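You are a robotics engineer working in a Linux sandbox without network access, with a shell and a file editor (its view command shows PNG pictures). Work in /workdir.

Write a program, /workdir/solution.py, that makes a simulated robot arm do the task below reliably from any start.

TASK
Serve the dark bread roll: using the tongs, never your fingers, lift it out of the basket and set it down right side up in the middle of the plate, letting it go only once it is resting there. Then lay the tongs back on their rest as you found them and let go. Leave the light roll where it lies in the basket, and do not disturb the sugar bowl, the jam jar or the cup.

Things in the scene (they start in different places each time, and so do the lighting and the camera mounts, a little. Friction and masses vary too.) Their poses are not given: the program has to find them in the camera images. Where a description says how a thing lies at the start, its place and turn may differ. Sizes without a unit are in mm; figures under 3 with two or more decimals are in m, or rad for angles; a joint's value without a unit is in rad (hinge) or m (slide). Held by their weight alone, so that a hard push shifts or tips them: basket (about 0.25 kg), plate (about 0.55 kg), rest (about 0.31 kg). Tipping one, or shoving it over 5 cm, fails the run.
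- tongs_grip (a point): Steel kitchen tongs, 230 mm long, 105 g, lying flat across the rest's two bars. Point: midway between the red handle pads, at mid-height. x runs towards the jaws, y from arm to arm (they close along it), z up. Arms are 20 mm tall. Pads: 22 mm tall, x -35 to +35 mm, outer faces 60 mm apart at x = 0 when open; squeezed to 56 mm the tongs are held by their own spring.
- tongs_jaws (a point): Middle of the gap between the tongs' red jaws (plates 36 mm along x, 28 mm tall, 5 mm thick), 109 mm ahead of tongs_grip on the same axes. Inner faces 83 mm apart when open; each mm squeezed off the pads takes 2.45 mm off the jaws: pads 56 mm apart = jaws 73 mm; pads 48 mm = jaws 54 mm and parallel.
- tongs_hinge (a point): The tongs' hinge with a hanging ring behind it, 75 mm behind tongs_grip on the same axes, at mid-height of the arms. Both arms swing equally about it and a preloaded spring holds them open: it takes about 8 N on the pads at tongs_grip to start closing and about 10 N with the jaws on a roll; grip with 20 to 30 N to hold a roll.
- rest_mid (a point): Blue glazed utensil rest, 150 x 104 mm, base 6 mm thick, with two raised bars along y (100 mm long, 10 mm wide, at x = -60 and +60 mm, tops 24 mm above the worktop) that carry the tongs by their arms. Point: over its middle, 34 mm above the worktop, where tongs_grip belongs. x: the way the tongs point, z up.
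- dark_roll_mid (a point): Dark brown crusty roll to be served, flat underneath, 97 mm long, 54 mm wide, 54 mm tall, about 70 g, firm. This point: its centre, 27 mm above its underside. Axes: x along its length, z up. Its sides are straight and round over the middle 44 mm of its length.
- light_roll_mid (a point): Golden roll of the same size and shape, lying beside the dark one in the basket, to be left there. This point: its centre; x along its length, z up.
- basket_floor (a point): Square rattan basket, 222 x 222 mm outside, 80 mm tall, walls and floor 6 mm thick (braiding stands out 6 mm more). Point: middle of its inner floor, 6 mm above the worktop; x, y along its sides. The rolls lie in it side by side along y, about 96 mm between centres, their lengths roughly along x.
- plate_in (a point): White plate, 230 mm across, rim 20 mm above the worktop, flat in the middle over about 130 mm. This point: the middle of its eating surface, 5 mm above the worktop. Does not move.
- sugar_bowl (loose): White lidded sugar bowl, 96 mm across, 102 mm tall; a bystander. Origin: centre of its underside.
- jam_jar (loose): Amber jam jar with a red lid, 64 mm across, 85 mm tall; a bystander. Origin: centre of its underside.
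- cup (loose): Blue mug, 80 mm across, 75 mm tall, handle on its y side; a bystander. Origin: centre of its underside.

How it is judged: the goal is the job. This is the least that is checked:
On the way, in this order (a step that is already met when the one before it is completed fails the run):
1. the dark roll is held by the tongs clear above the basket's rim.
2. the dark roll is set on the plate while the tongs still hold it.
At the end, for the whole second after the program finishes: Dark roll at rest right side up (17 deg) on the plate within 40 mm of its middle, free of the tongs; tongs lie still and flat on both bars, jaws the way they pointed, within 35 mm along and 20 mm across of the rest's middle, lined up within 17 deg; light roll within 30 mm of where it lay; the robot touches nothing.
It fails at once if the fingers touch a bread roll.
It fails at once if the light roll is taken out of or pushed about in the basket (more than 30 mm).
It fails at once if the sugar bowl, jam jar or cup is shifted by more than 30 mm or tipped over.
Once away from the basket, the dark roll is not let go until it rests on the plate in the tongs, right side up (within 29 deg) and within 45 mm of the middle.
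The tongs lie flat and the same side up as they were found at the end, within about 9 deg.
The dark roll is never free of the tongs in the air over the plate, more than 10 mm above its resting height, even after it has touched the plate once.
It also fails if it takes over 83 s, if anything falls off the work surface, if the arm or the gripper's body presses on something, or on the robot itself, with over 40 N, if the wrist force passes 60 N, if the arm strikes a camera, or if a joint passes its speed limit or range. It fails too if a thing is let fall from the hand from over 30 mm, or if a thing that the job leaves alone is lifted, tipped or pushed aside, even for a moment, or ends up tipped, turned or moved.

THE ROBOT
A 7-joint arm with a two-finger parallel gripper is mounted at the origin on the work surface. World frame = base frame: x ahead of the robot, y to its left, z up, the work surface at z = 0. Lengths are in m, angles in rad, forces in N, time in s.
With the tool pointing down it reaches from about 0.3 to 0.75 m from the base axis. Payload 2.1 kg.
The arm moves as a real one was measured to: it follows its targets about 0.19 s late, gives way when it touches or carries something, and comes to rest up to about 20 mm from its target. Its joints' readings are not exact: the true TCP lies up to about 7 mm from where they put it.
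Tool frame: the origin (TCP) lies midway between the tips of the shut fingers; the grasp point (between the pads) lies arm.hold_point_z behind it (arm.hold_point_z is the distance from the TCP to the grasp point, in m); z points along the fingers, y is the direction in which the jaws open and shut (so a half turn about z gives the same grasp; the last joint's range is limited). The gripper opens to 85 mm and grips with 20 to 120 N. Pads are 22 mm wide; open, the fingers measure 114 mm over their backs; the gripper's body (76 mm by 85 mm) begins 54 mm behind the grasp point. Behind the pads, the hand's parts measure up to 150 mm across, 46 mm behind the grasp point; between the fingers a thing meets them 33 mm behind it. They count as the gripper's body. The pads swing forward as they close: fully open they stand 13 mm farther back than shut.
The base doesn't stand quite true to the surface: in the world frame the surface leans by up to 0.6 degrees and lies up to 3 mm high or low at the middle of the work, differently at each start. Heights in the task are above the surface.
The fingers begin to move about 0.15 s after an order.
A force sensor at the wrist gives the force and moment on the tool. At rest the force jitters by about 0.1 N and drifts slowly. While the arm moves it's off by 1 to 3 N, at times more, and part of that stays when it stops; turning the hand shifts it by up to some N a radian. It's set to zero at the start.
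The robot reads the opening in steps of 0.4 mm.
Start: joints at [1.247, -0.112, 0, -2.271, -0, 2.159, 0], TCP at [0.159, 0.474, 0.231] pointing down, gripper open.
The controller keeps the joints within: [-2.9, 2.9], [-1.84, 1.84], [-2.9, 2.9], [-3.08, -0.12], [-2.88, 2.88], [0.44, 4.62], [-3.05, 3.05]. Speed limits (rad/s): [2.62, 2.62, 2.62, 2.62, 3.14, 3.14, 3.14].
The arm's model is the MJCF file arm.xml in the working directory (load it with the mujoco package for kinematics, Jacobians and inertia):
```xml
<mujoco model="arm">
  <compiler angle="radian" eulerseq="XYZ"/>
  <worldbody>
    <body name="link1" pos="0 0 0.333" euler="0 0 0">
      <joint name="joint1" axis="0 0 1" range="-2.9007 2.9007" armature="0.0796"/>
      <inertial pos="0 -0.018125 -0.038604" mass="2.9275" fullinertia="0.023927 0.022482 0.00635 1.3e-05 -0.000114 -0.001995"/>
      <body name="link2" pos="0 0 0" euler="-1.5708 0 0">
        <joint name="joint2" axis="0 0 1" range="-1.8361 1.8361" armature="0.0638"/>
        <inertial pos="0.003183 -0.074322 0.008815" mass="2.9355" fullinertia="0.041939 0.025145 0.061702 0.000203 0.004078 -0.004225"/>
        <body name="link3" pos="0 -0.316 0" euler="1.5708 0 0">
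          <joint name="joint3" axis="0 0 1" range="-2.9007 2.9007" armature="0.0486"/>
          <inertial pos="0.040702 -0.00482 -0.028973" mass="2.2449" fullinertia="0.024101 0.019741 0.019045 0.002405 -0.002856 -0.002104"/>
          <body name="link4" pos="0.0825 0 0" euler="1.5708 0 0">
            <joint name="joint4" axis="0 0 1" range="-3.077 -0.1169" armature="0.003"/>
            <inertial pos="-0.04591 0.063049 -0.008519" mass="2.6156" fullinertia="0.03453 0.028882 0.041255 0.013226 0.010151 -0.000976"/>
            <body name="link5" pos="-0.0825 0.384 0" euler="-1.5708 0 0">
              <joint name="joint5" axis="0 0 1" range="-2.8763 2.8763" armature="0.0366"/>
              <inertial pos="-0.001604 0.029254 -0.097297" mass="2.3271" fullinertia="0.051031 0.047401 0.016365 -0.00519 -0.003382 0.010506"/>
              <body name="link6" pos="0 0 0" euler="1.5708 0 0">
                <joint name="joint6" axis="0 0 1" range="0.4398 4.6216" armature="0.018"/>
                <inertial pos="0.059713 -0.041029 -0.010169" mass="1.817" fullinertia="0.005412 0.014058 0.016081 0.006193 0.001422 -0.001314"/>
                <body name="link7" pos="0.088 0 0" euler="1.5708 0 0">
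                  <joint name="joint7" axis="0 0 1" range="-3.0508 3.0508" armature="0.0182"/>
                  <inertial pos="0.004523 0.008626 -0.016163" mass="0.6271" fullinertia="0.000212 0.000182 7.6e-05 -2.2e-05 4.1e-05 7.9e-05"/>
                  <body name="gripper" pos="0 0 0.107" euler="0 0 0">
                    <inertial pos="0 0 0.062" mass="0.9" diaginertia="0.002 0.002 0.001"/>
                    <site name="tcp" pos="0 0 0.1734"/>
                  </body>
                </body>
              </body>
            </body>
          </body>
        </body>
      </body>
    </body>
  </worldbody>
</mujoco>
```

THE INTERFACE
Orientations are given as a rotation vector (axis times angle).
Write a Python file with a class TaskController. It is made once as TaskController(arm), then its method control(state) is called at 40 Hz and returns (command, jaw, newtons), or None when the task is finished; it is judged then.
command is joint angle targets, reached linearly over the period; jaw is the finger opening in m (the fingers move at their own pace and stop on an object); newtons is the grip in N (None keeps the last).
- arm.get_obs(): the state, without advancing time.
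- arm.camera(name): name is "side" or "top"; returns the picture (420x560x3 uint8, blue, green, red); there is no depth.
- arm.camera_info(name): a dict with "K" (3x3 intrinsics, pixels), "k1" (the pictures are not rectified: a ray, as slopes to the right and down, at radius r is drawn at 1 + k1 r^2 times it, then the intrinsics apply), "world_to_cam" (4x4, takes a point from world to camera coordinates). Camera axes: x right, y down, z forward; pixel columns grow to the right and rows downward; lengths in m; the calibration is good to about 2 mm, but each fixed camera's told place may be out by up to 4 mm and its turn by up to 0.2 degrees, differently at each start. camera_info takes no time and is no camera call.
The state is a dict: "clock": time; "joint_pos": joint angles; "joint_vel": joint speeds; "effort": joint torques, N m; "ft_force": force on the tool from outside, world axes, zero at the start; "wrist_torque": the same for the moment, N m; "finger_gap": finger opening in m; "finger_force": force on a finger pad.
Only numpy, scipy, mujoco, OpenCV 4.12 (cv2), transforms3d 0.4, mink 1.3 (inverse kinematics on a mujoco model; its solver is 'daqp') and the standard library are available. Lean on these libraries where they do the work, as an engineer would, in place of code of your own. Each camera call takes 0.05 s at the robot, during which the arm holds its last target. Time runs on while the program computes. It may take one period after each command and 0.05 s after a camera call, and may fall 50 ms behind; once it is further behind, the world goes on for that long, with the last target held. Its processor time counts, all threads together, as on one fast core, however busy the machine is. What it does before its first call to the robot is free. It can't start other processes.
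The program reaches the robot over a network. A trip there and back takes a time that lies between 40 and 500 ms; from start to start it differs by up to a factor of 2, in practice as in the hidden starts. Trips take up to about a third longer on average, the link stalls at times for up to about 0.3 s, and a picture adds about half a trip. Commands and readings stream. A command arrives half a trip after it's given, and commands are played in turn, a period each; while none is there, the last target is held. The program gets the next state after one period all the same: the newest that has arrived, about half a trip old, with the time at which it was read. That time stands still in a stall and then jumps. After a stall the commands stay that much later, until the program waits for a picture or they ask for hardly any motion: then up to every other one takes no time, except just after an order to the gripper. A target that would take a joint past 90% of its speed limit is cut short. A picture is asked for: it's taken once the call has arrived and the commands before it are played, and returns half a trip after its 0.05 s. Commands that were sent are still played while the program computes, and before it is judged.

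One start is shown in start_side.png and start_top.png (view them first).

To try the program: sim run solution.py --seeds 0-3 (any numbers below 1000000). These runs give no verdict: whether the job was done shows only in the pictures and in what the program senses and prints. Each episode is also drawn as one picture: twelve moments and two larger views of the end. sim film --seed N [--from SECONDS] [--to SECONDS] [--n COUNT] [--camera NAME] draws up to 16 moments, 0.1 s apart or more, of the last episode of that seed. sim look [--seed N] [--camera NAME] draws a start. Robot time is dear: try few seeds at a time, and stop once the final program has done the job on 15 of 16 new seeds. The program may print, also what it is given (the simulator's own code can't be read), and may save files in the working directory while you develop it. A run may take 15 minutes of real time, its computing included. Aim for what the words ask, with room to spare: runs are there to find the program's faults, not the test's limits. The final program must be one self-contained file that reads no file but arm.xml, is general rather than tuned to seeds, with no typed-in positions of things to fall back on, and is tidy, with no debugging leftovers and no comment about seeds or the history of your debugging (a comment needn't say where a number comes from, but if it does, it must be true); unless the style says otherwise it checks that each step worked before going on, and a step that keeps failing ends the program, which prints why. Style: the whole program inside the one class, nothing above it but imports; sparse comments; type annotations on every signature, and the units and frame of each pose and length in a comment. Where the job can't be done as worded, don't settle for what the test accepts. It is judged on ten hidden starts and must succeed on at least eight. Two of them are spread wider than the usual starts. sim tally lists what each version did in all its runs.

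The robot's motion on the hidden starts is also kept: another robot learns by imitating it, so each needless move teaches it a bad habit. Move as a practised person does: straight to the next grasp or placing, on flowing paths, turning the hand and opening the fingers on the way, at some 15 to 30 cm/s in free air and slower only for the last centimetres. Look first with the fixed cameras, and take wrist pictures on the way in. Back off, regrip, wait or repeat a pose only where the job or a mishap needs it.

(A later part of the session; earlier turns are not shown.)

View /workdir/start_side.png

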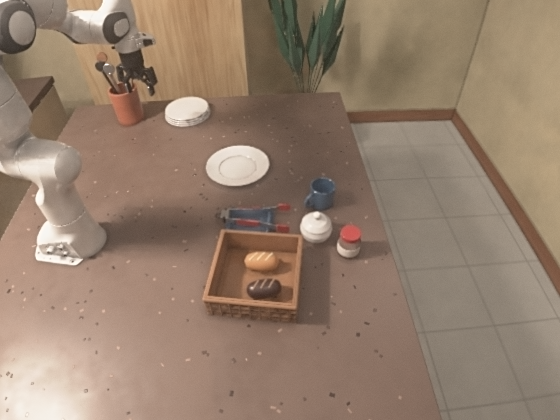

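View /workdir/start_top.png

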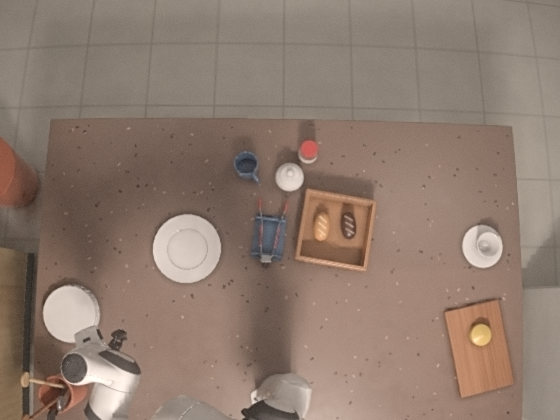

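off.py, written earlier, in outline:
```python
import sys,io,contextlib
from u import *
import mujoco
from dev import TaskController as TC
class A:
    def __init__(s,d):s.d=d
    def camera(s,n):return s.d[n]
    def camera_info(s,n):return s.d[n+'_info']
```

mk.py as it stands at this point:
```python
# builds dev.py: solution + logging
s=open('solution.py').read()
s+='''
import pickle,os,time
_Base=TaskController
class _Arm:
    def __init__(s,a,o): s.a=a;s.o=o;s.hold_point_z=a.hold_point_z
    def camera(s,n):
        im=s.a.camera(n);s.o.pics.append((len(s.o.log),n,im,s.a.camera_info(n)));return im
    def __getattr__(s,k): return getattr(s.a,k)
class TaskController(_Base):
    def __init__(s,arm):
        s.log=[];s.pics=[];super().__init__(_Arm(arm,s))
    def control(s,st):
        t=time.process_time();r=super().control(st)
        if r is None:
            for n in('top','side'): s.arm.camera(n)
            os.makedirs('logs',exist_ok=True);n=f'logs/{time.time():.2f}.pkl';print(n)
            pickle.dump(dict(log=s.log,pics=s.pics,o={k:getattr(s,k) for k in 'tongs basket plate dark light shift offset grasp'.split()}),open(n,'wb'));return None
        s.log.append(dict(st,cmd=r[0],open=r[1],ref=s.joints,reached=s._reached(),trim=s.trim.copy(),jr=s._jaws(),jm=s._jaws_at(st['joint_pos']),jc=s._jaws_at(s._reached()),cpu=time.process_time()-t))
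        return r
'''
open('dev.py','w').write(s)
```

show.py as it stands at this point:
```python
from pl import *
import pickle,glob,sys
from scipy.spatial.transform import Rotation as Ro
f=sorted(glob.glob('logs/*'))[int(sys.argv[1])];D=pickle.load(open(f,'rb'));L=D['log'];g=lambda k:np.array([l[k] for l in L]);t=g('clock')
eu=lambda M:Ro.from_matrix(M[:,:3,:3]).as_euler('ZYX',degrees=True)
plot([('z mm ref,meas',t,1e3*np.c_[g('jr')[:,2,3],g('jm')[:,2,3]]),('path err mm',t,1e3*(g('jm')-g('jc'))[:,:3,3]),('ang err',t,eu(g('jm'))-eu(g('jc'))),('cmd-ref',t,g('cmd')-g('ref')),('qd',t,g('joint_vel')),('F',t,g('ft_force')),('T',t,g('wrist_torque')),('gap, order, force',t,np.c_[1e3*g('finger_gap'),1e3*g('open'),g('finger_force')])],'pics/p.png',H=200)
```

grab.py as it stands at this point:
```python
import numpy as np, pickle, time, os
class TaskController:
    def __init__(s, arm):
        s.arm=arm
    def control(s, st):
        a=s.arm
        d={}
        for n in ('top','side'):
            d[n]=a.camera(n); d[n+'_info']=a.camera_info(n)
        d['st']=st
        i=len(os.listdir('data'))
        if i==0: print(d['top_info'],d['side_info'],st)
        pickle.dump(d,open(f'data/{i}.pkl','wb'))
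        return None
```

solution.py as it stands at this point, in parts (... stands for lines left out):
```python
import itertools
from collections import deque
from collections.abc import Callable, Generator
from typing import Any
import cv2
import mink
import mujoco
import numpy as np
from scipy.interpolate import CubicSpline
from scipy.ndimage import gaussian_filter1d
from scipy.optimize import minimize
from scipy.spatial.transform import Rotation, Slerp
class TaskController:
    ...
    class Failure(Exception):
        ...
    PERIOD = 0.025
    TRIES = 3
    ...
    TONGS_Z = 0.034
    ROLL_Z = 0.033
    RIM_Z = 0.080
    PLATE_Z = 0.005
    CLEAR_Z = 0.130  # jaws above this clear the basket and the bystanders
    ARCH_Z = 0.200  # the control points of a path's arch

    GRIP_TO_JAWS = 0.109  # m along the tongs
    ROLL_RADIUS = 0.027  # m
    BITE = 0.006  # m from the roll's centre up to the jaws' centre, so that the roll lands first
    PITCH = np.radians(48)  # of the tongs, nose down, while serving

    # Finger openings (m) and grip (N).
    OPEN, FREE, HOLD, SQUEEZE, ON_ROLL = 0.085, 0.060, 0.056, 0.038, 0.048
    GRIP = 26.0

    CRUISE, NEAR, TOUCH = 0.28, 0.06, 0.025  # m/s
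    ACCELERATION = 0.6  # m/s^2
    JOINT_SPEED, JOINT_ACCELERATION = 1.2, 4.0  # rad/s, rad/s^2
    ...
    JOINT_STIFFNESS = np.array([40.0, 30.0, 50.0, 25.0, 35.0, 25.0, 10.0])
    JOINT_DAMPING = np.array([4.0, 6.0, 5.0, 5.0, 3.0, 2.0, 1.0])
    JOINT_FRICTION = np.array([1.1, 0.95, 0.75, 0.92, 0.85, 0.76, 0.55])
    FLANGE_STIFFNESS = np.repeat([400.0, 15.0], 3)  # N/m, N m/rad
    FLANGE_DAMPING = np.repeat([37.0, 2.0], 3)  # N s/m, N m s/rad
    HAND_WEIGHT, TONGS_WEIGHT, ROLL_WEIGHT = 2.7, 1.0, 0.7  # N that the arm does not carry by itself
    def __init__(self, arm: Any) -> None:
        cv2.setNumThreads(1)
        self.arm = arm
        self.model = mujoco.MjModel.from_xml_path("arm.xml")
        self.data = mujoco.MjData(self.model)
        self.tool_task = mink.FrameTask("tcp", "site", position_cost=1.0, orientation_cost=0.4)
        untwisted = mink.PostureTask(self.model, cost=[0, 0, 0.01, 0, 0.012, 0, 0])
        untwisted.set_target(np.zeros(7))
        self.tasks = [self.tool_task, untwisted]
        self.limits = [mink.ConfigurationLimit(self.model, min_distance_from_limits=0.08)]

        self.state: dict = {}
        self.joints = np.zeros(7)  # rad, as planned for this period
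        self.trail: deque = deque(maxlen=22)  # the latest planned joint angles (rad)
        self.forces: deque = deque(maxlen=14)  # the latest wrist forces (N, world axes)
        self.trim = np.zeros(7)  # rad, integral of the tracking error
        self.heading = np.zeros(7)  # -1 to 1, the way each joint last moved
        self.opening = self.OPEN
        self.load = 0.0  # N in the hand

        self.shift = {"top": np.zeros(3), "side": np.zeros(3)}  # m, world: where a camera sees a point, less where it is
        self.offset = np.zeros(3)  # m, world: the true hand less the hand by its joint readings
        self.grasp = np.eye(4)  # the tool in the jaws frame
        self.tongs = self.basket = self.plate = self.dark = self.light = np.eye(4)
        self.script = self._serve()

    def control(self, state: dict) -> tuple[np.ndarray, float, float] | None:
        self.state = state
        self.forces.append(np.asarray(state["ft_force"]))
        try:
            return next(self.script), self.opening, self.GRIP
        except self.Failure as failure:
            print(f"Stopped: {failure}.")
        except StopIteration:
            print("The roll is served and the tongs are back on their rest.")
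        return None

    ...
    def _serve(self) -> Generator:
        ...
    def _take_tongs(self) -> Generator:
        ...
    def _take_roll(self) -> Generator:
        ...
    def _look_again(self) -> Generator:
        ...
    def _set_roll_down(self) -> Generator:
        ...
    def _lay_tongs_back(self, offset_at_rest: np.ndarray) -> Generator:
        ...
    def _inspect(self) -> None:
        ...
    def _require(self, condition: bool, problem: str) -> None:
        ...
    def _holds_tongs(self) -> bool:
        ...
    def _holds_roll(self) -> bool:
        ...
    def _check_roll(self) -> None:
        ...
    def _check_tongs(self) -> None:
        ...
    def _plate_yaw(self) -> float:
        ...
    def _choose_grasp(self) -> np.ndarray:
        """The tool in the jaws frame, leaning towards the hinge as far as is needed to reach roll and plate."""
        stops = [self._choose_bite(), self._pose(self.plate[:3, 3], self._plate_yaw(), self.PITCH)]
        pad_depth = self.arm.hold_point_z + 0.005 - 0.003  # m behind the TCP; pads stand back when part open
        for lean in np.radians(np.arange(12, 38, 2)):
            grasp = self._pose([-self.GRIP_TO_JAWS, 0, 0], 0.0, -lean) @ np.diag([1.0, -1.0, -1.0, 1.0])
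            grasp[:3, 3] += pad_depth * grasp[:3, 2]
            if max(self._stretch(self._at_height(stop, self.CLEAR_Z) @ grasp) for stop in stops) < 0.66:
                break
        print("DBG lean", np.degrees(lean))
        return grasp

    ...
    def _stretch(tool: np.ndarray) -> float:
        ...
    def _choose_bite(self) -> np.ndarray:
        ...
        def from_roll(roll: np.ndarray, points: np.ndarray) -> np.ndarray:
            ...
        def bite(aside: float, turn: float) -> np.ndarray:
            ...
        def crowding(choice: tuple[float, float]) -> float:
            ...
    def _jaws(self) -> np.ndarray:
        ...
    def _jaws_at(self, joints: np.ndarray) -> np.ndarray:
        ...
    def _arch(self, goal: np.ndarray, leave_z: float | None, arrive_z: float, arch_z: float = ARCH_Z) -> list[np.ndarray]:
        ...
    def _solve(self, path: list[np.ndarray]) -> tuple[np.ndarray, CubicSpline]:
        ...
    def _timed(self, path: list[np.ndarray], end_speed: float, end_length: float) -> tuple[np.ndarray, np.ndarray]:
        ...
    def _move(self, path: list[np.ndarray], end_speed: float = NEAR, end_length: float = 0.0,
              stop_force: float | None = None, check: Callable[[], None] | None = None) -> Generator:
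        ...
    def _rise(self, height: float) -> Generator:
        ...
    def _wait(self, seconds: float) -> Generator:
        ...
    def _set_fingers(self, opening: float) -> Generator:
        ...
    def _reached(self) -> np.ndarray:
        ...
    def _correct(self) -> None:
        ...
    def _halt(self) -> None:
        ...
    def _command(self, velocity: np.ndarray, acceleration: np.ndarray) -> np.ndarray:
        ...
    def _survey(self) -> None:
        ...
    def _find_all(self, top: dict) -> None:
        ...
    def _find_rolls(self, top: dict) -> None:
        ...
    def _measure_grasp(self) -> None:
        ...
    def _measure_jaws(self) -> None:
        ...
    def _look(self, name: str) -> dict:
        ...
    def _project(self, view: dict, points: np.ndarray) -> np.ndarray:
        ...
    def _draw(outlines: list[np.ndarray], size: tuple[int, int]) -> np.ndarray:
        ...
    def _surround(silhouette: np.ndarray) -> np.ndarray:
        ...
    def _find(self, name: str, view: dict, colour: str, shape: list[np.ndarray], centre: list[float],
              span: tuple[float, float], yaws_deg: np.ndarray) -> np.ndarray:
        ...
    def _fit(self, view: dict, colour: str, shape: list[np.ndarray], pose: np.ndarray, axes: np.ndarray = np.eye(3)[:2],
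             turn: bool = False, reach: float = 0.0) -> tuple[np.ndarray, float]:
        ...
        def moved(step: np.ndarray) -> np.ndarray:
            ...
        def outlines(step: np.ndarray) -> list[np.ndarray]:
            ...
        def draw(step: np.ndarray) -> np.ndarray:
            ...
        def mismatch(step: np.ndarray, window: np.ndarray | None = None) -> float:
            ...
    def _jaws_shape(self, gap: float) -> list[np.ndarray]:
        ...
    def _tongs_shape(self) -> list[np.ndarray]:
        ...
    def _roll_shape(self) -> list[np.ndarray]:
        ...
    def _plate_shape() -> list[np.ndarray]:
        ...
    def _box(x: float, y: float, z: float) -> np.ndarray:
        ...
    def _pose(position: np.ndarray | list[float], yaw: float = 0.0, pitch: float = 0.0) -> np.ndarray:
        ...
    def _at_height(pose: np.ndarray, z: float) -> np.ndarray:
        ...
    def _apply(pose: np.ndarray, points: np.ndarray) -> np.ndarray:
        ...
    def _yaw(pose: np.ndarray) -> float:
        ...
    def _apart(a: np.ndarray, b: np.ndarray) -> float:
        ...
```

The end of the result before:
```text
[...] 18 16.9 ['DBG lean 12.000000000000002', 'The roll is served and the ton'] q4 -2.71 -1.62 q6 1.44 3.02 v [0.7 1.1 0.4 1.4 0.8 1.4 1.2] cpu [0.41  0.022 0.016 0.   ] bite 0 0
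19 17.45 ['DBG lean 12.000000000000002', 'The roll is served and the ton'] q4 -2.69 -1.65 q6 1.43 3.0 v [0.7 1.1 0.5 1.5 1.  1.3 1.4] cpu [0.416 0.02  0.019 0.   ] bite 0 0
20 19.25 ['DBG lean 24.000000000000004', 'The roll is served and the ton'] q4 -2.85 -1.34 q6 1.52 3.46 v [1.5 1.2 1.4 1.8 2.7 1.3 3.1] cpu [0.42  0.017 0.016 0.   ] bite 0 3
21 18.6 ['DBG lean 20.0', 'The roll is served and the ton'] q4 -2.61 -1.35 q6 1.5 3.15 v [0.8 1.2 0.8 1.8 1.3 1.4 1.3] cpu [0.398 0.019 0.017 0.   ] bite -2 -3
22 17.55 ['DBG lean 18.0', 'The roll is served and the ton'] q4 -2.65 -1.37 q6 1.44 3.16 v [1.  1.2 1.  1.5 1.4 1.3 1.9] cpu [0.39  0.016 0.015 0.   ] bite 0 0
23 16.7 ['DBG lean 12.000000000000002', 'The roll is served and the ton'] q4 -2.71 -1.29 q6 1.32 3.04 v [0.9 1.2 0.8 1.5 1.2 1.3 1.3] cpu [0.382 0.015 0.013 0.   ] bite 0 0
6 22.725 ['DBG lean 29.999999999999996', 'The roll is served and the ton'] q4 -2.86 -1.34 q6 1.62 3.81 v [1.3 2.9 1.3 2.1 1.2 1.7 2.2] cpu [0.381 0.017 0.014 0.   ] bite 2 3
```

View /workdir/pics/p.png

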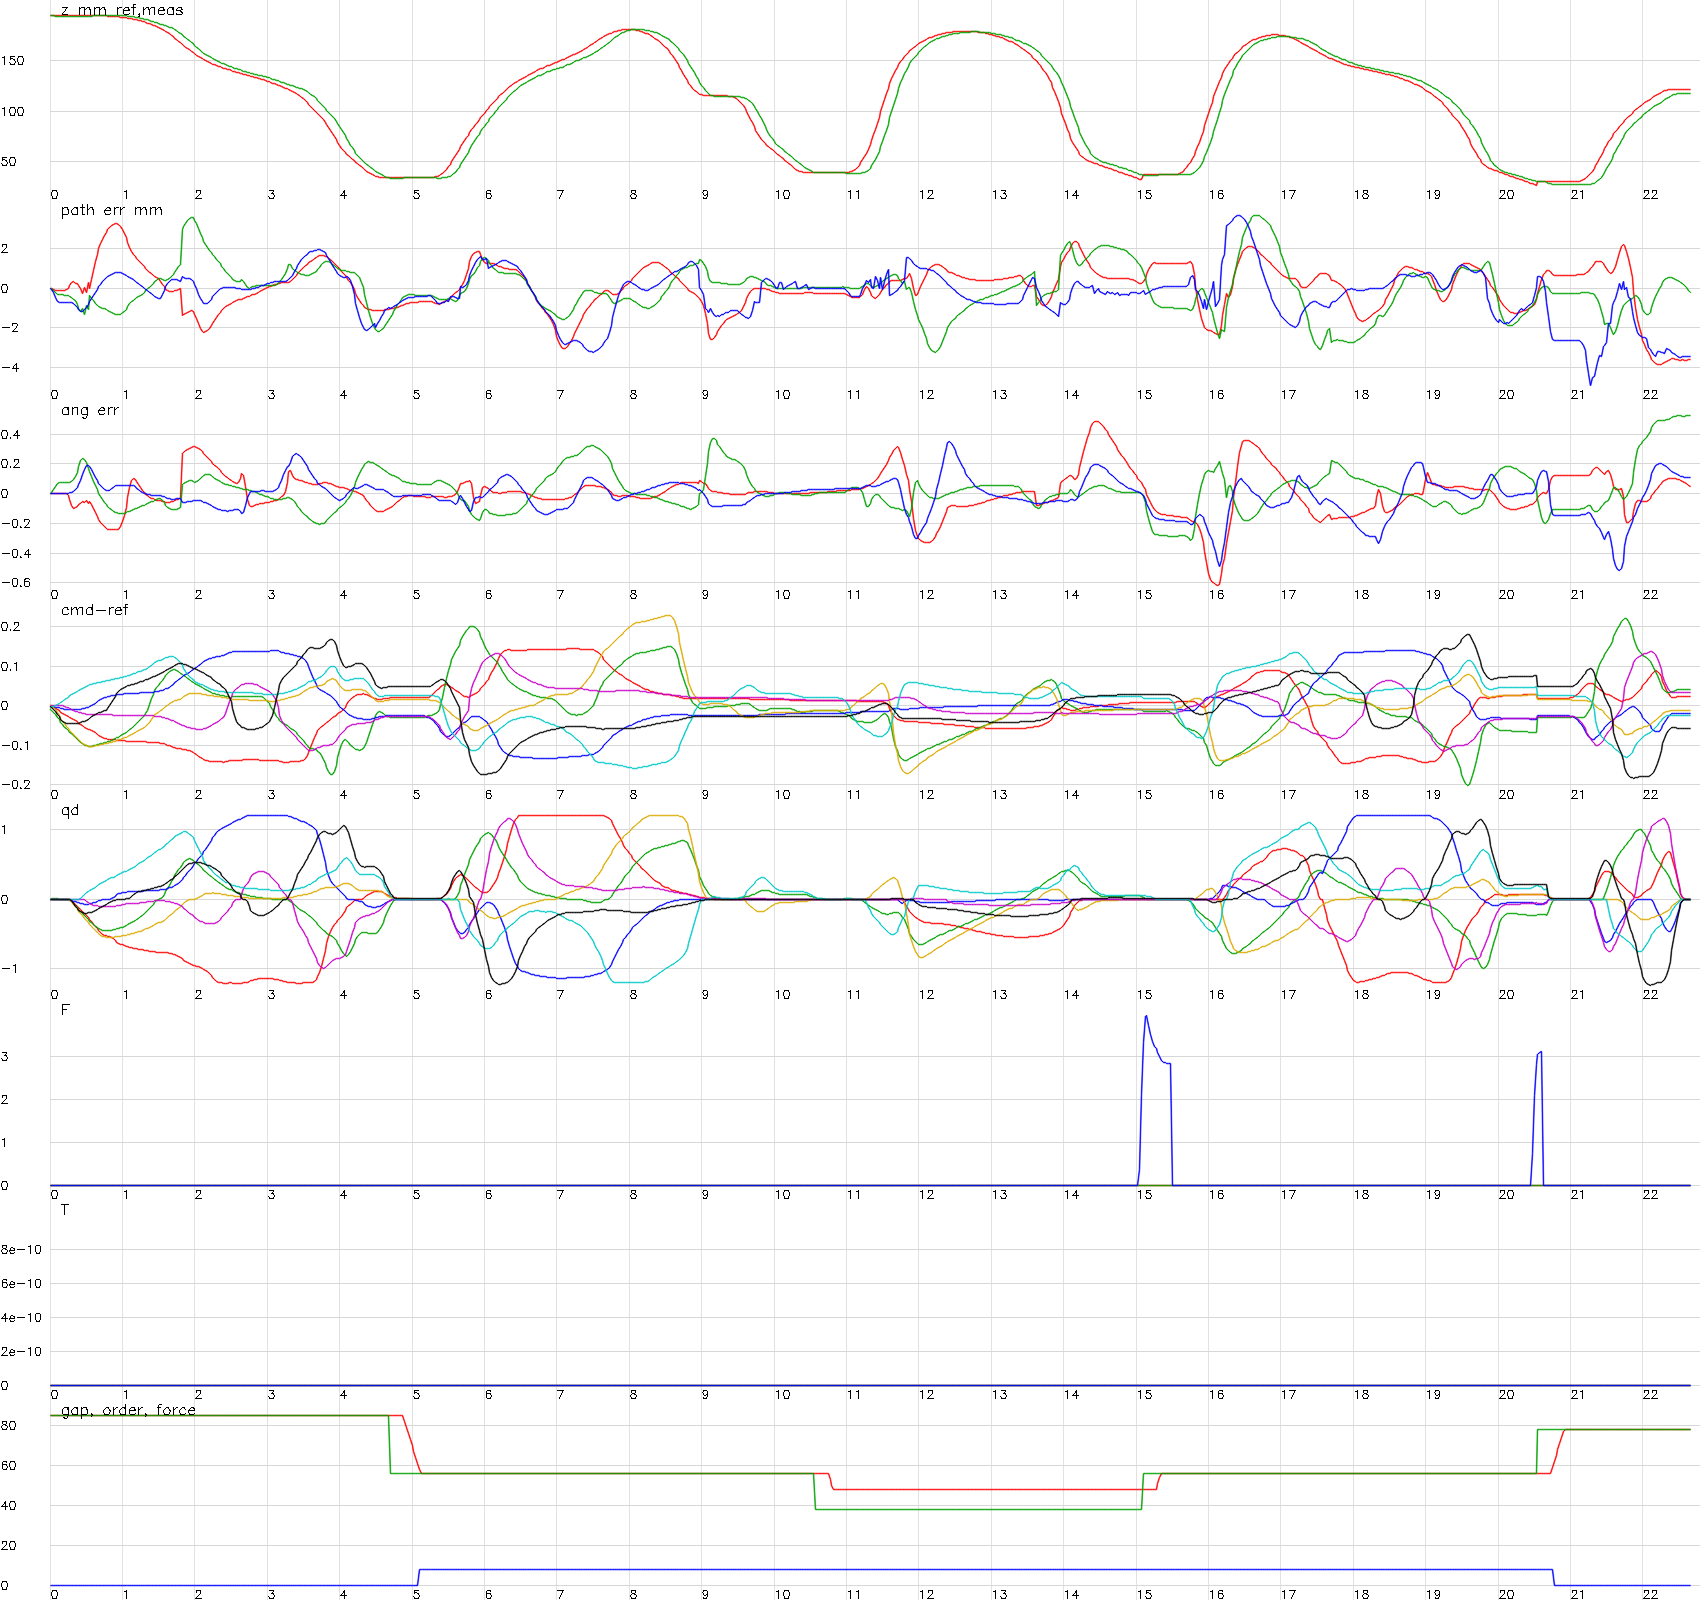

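```bash
cd /workdir; cat > t.py <<'E'
import sys,io,contextlib,importlib,numpy as np,re
from multiprocessing import Pool
def job(a):
    pitch,st,w3,w5,l0=a
    src=open('dev.py').read().replace('np.radians(48)',f'np.radians({pitch})').replace('< 0.66',f'< {st}').replace('0.01, 0, 0.012',f'{w3}, 0, {w5}').replace('arange(12, 38',f'arange({l0}, 38').replace("pickle.dump(","(")
    src=re.sub(r"\(dict\(log=s.log.*","return None",src)
    ns={};exec(src,ns);import off;off.TC=ns['TaskController'];out=[]
    for i in (0,2,4,6,8,9,13,15,20,21):
        o=io.StringIO()
        with contextlib.redirect_stdout(o):c=off.run(i)
        R=np.array([l['ref'] for l in c.log]);out.append((round(float(o.getvalue().split('lean')[1].split()[0])),round(abs(np.diff(R[:,::2],axis=0)).sum()),round(float(R[:,3].max()),1)) if 'served' in o.getvalue() else 'X')
    return a,out
with Pool(4) as p:
    for a,o in p.map(job,[(45,.685,.01,.012,10),(45,.685,.015,.008,10),(45,.685,.02,.005,10),(45,.685,.01,.01,6),(45,.675,.015,.008,10),(43,.685,.015,.008,8),(45,.685,.02,.005,34),(45,.685,.015,.008,34)]):print(a,*o)
E
OMP_NUM_THREADS=1 python t.py
```

```text
(45, 0.685, 0.01, 0.012, 10) (10, 7, -1.4) (14, 6, -1.2) (16, 9, -1.2) (20, 14, -1.1) (10, 7, -1.1) (18, 7, -1.2) (16, 7, -1.2) (20, 5, -1.2) (14, 6, -1.2) (10, 7, -1.2)
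(45, 0.685, 0.015, 0.008, 10) (10, 6, -1.4) (14, 5, -1.2) (16, 9, -1.2) (20, 14, -1.1) (10, 7, -1.1) (18, 7, -1.2) (16, 7, -1.2) (20, 5, -1.2) (14, 5, -1.2) (10, 7, -1.2)
(45, 0.685, 0.02, 0.005, 10) (10, 6, -1.4) (14, 6, -1.2) (16, 9, -1.2) (20, 16, -1.1) (10, 7, -1.1) (18, 7, -1.2) (16, 7, -1.2) (20, 5, -1.2) (14, 6, -1.2) (10, 7, -1.2)
(45, 0.685, 0.01, 0.01, 6) (6, 7, -1.3) (14, 5, -1.2) (16, 9, -1.2) (20, 14, -1.1) (10, 7, -1.1) (18, 6, -1.2) (16, 7, -1.2) (20, 5, -1.2) (14, 5, -1.2) (10, 7, -1.2)
(45, 0.675, 0.015, 0.008, 10) (10, 6, -1.4) (16, 6, -1.3) (18, 9, -1.3) (22, 20, -1.2) (12, 8, -1.2) (20, 7, -1.2) (18, 7, -1.3) (22, 5, -1.3) (16, 6, -1.2) (12, 7, -1.2)
(43, 0.685, 0.015, 0.008, 8) (8, 6, -1.4) (10, 5, -1.2) (12, 8, -1.2) (18, 10, -1.2) (8, 7, -1.2) (14, 6, -1.1) (12, 6, -1.2) (16, 5, -1.2) (10, 5, -1.1) (8, 7, -1.2)
(45, 0.685, 0.02, 0.005, 34) (34, 14, -1.8) (34, 19, -1.7) (34, 22, -1.7) X (34, 23, -1.7) (34, 24, -1.6) (34, 19, -1.7) (34, 9, -1.6) (34, 15, -1.7) (34, 21, -1.7)
(45, 0.685, 0.015, 0.008, 34) (34, 12, -1.8) (34, 16, -1.7) (34, 23, -1.7) X X X (34, 20, -1.7) (34, 8, -1.6) X (34, 23, -1.7)
```

```bash
cd /workdir; sed -i 's/np.radians(48)/np.radians(45)/; s/< 0.66/< 0.685/; s/0.01, 0, 0.012/0.015, 0, 0.008/; s/arange(12, 38/arange(10, 32/' solution.py; python mk.py; rm -r logs; sim run dev.py --seeds 0-0; python show.py -1; cp pics/$(ls -t pics | grep film | head -1) pics/last.png
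```

View /workdir/pics/p.png

View /workdir/pics/last.png

```text
seed 0: ran (21.44 s, 0.25 s of it while the program computed)
  peaks (forces smoothed over 0.04 s; joint_speed as a share of its limit): {'wrist_N': 5.57, 'joint_speed': 0.38}
  printed:
    DBG survey [-5.9 -2.7] 0.965665876865387
    DBG lean 10.0
    DBG grasp [ 1.6  2.3 -7.1] 0.88 moved [3.8 3.6]
    DBG grasp [ 1.7  3.  -7.1] 0.96 moved [3.9 4.3]
    DBG jaws [-2.9 -1.4 -1.9] [-2.5  0.3 -2.5] 0.93
    DBG inspect [2.2 8.9] [ 2.  -1.9] 0.9680179953575134
    The roll is served and the tongs are back on their rest.
    logs/1799213644.97.pkl
seed 0 drawn, picture: /workdir/pics/film_27_0.png
1 run
```

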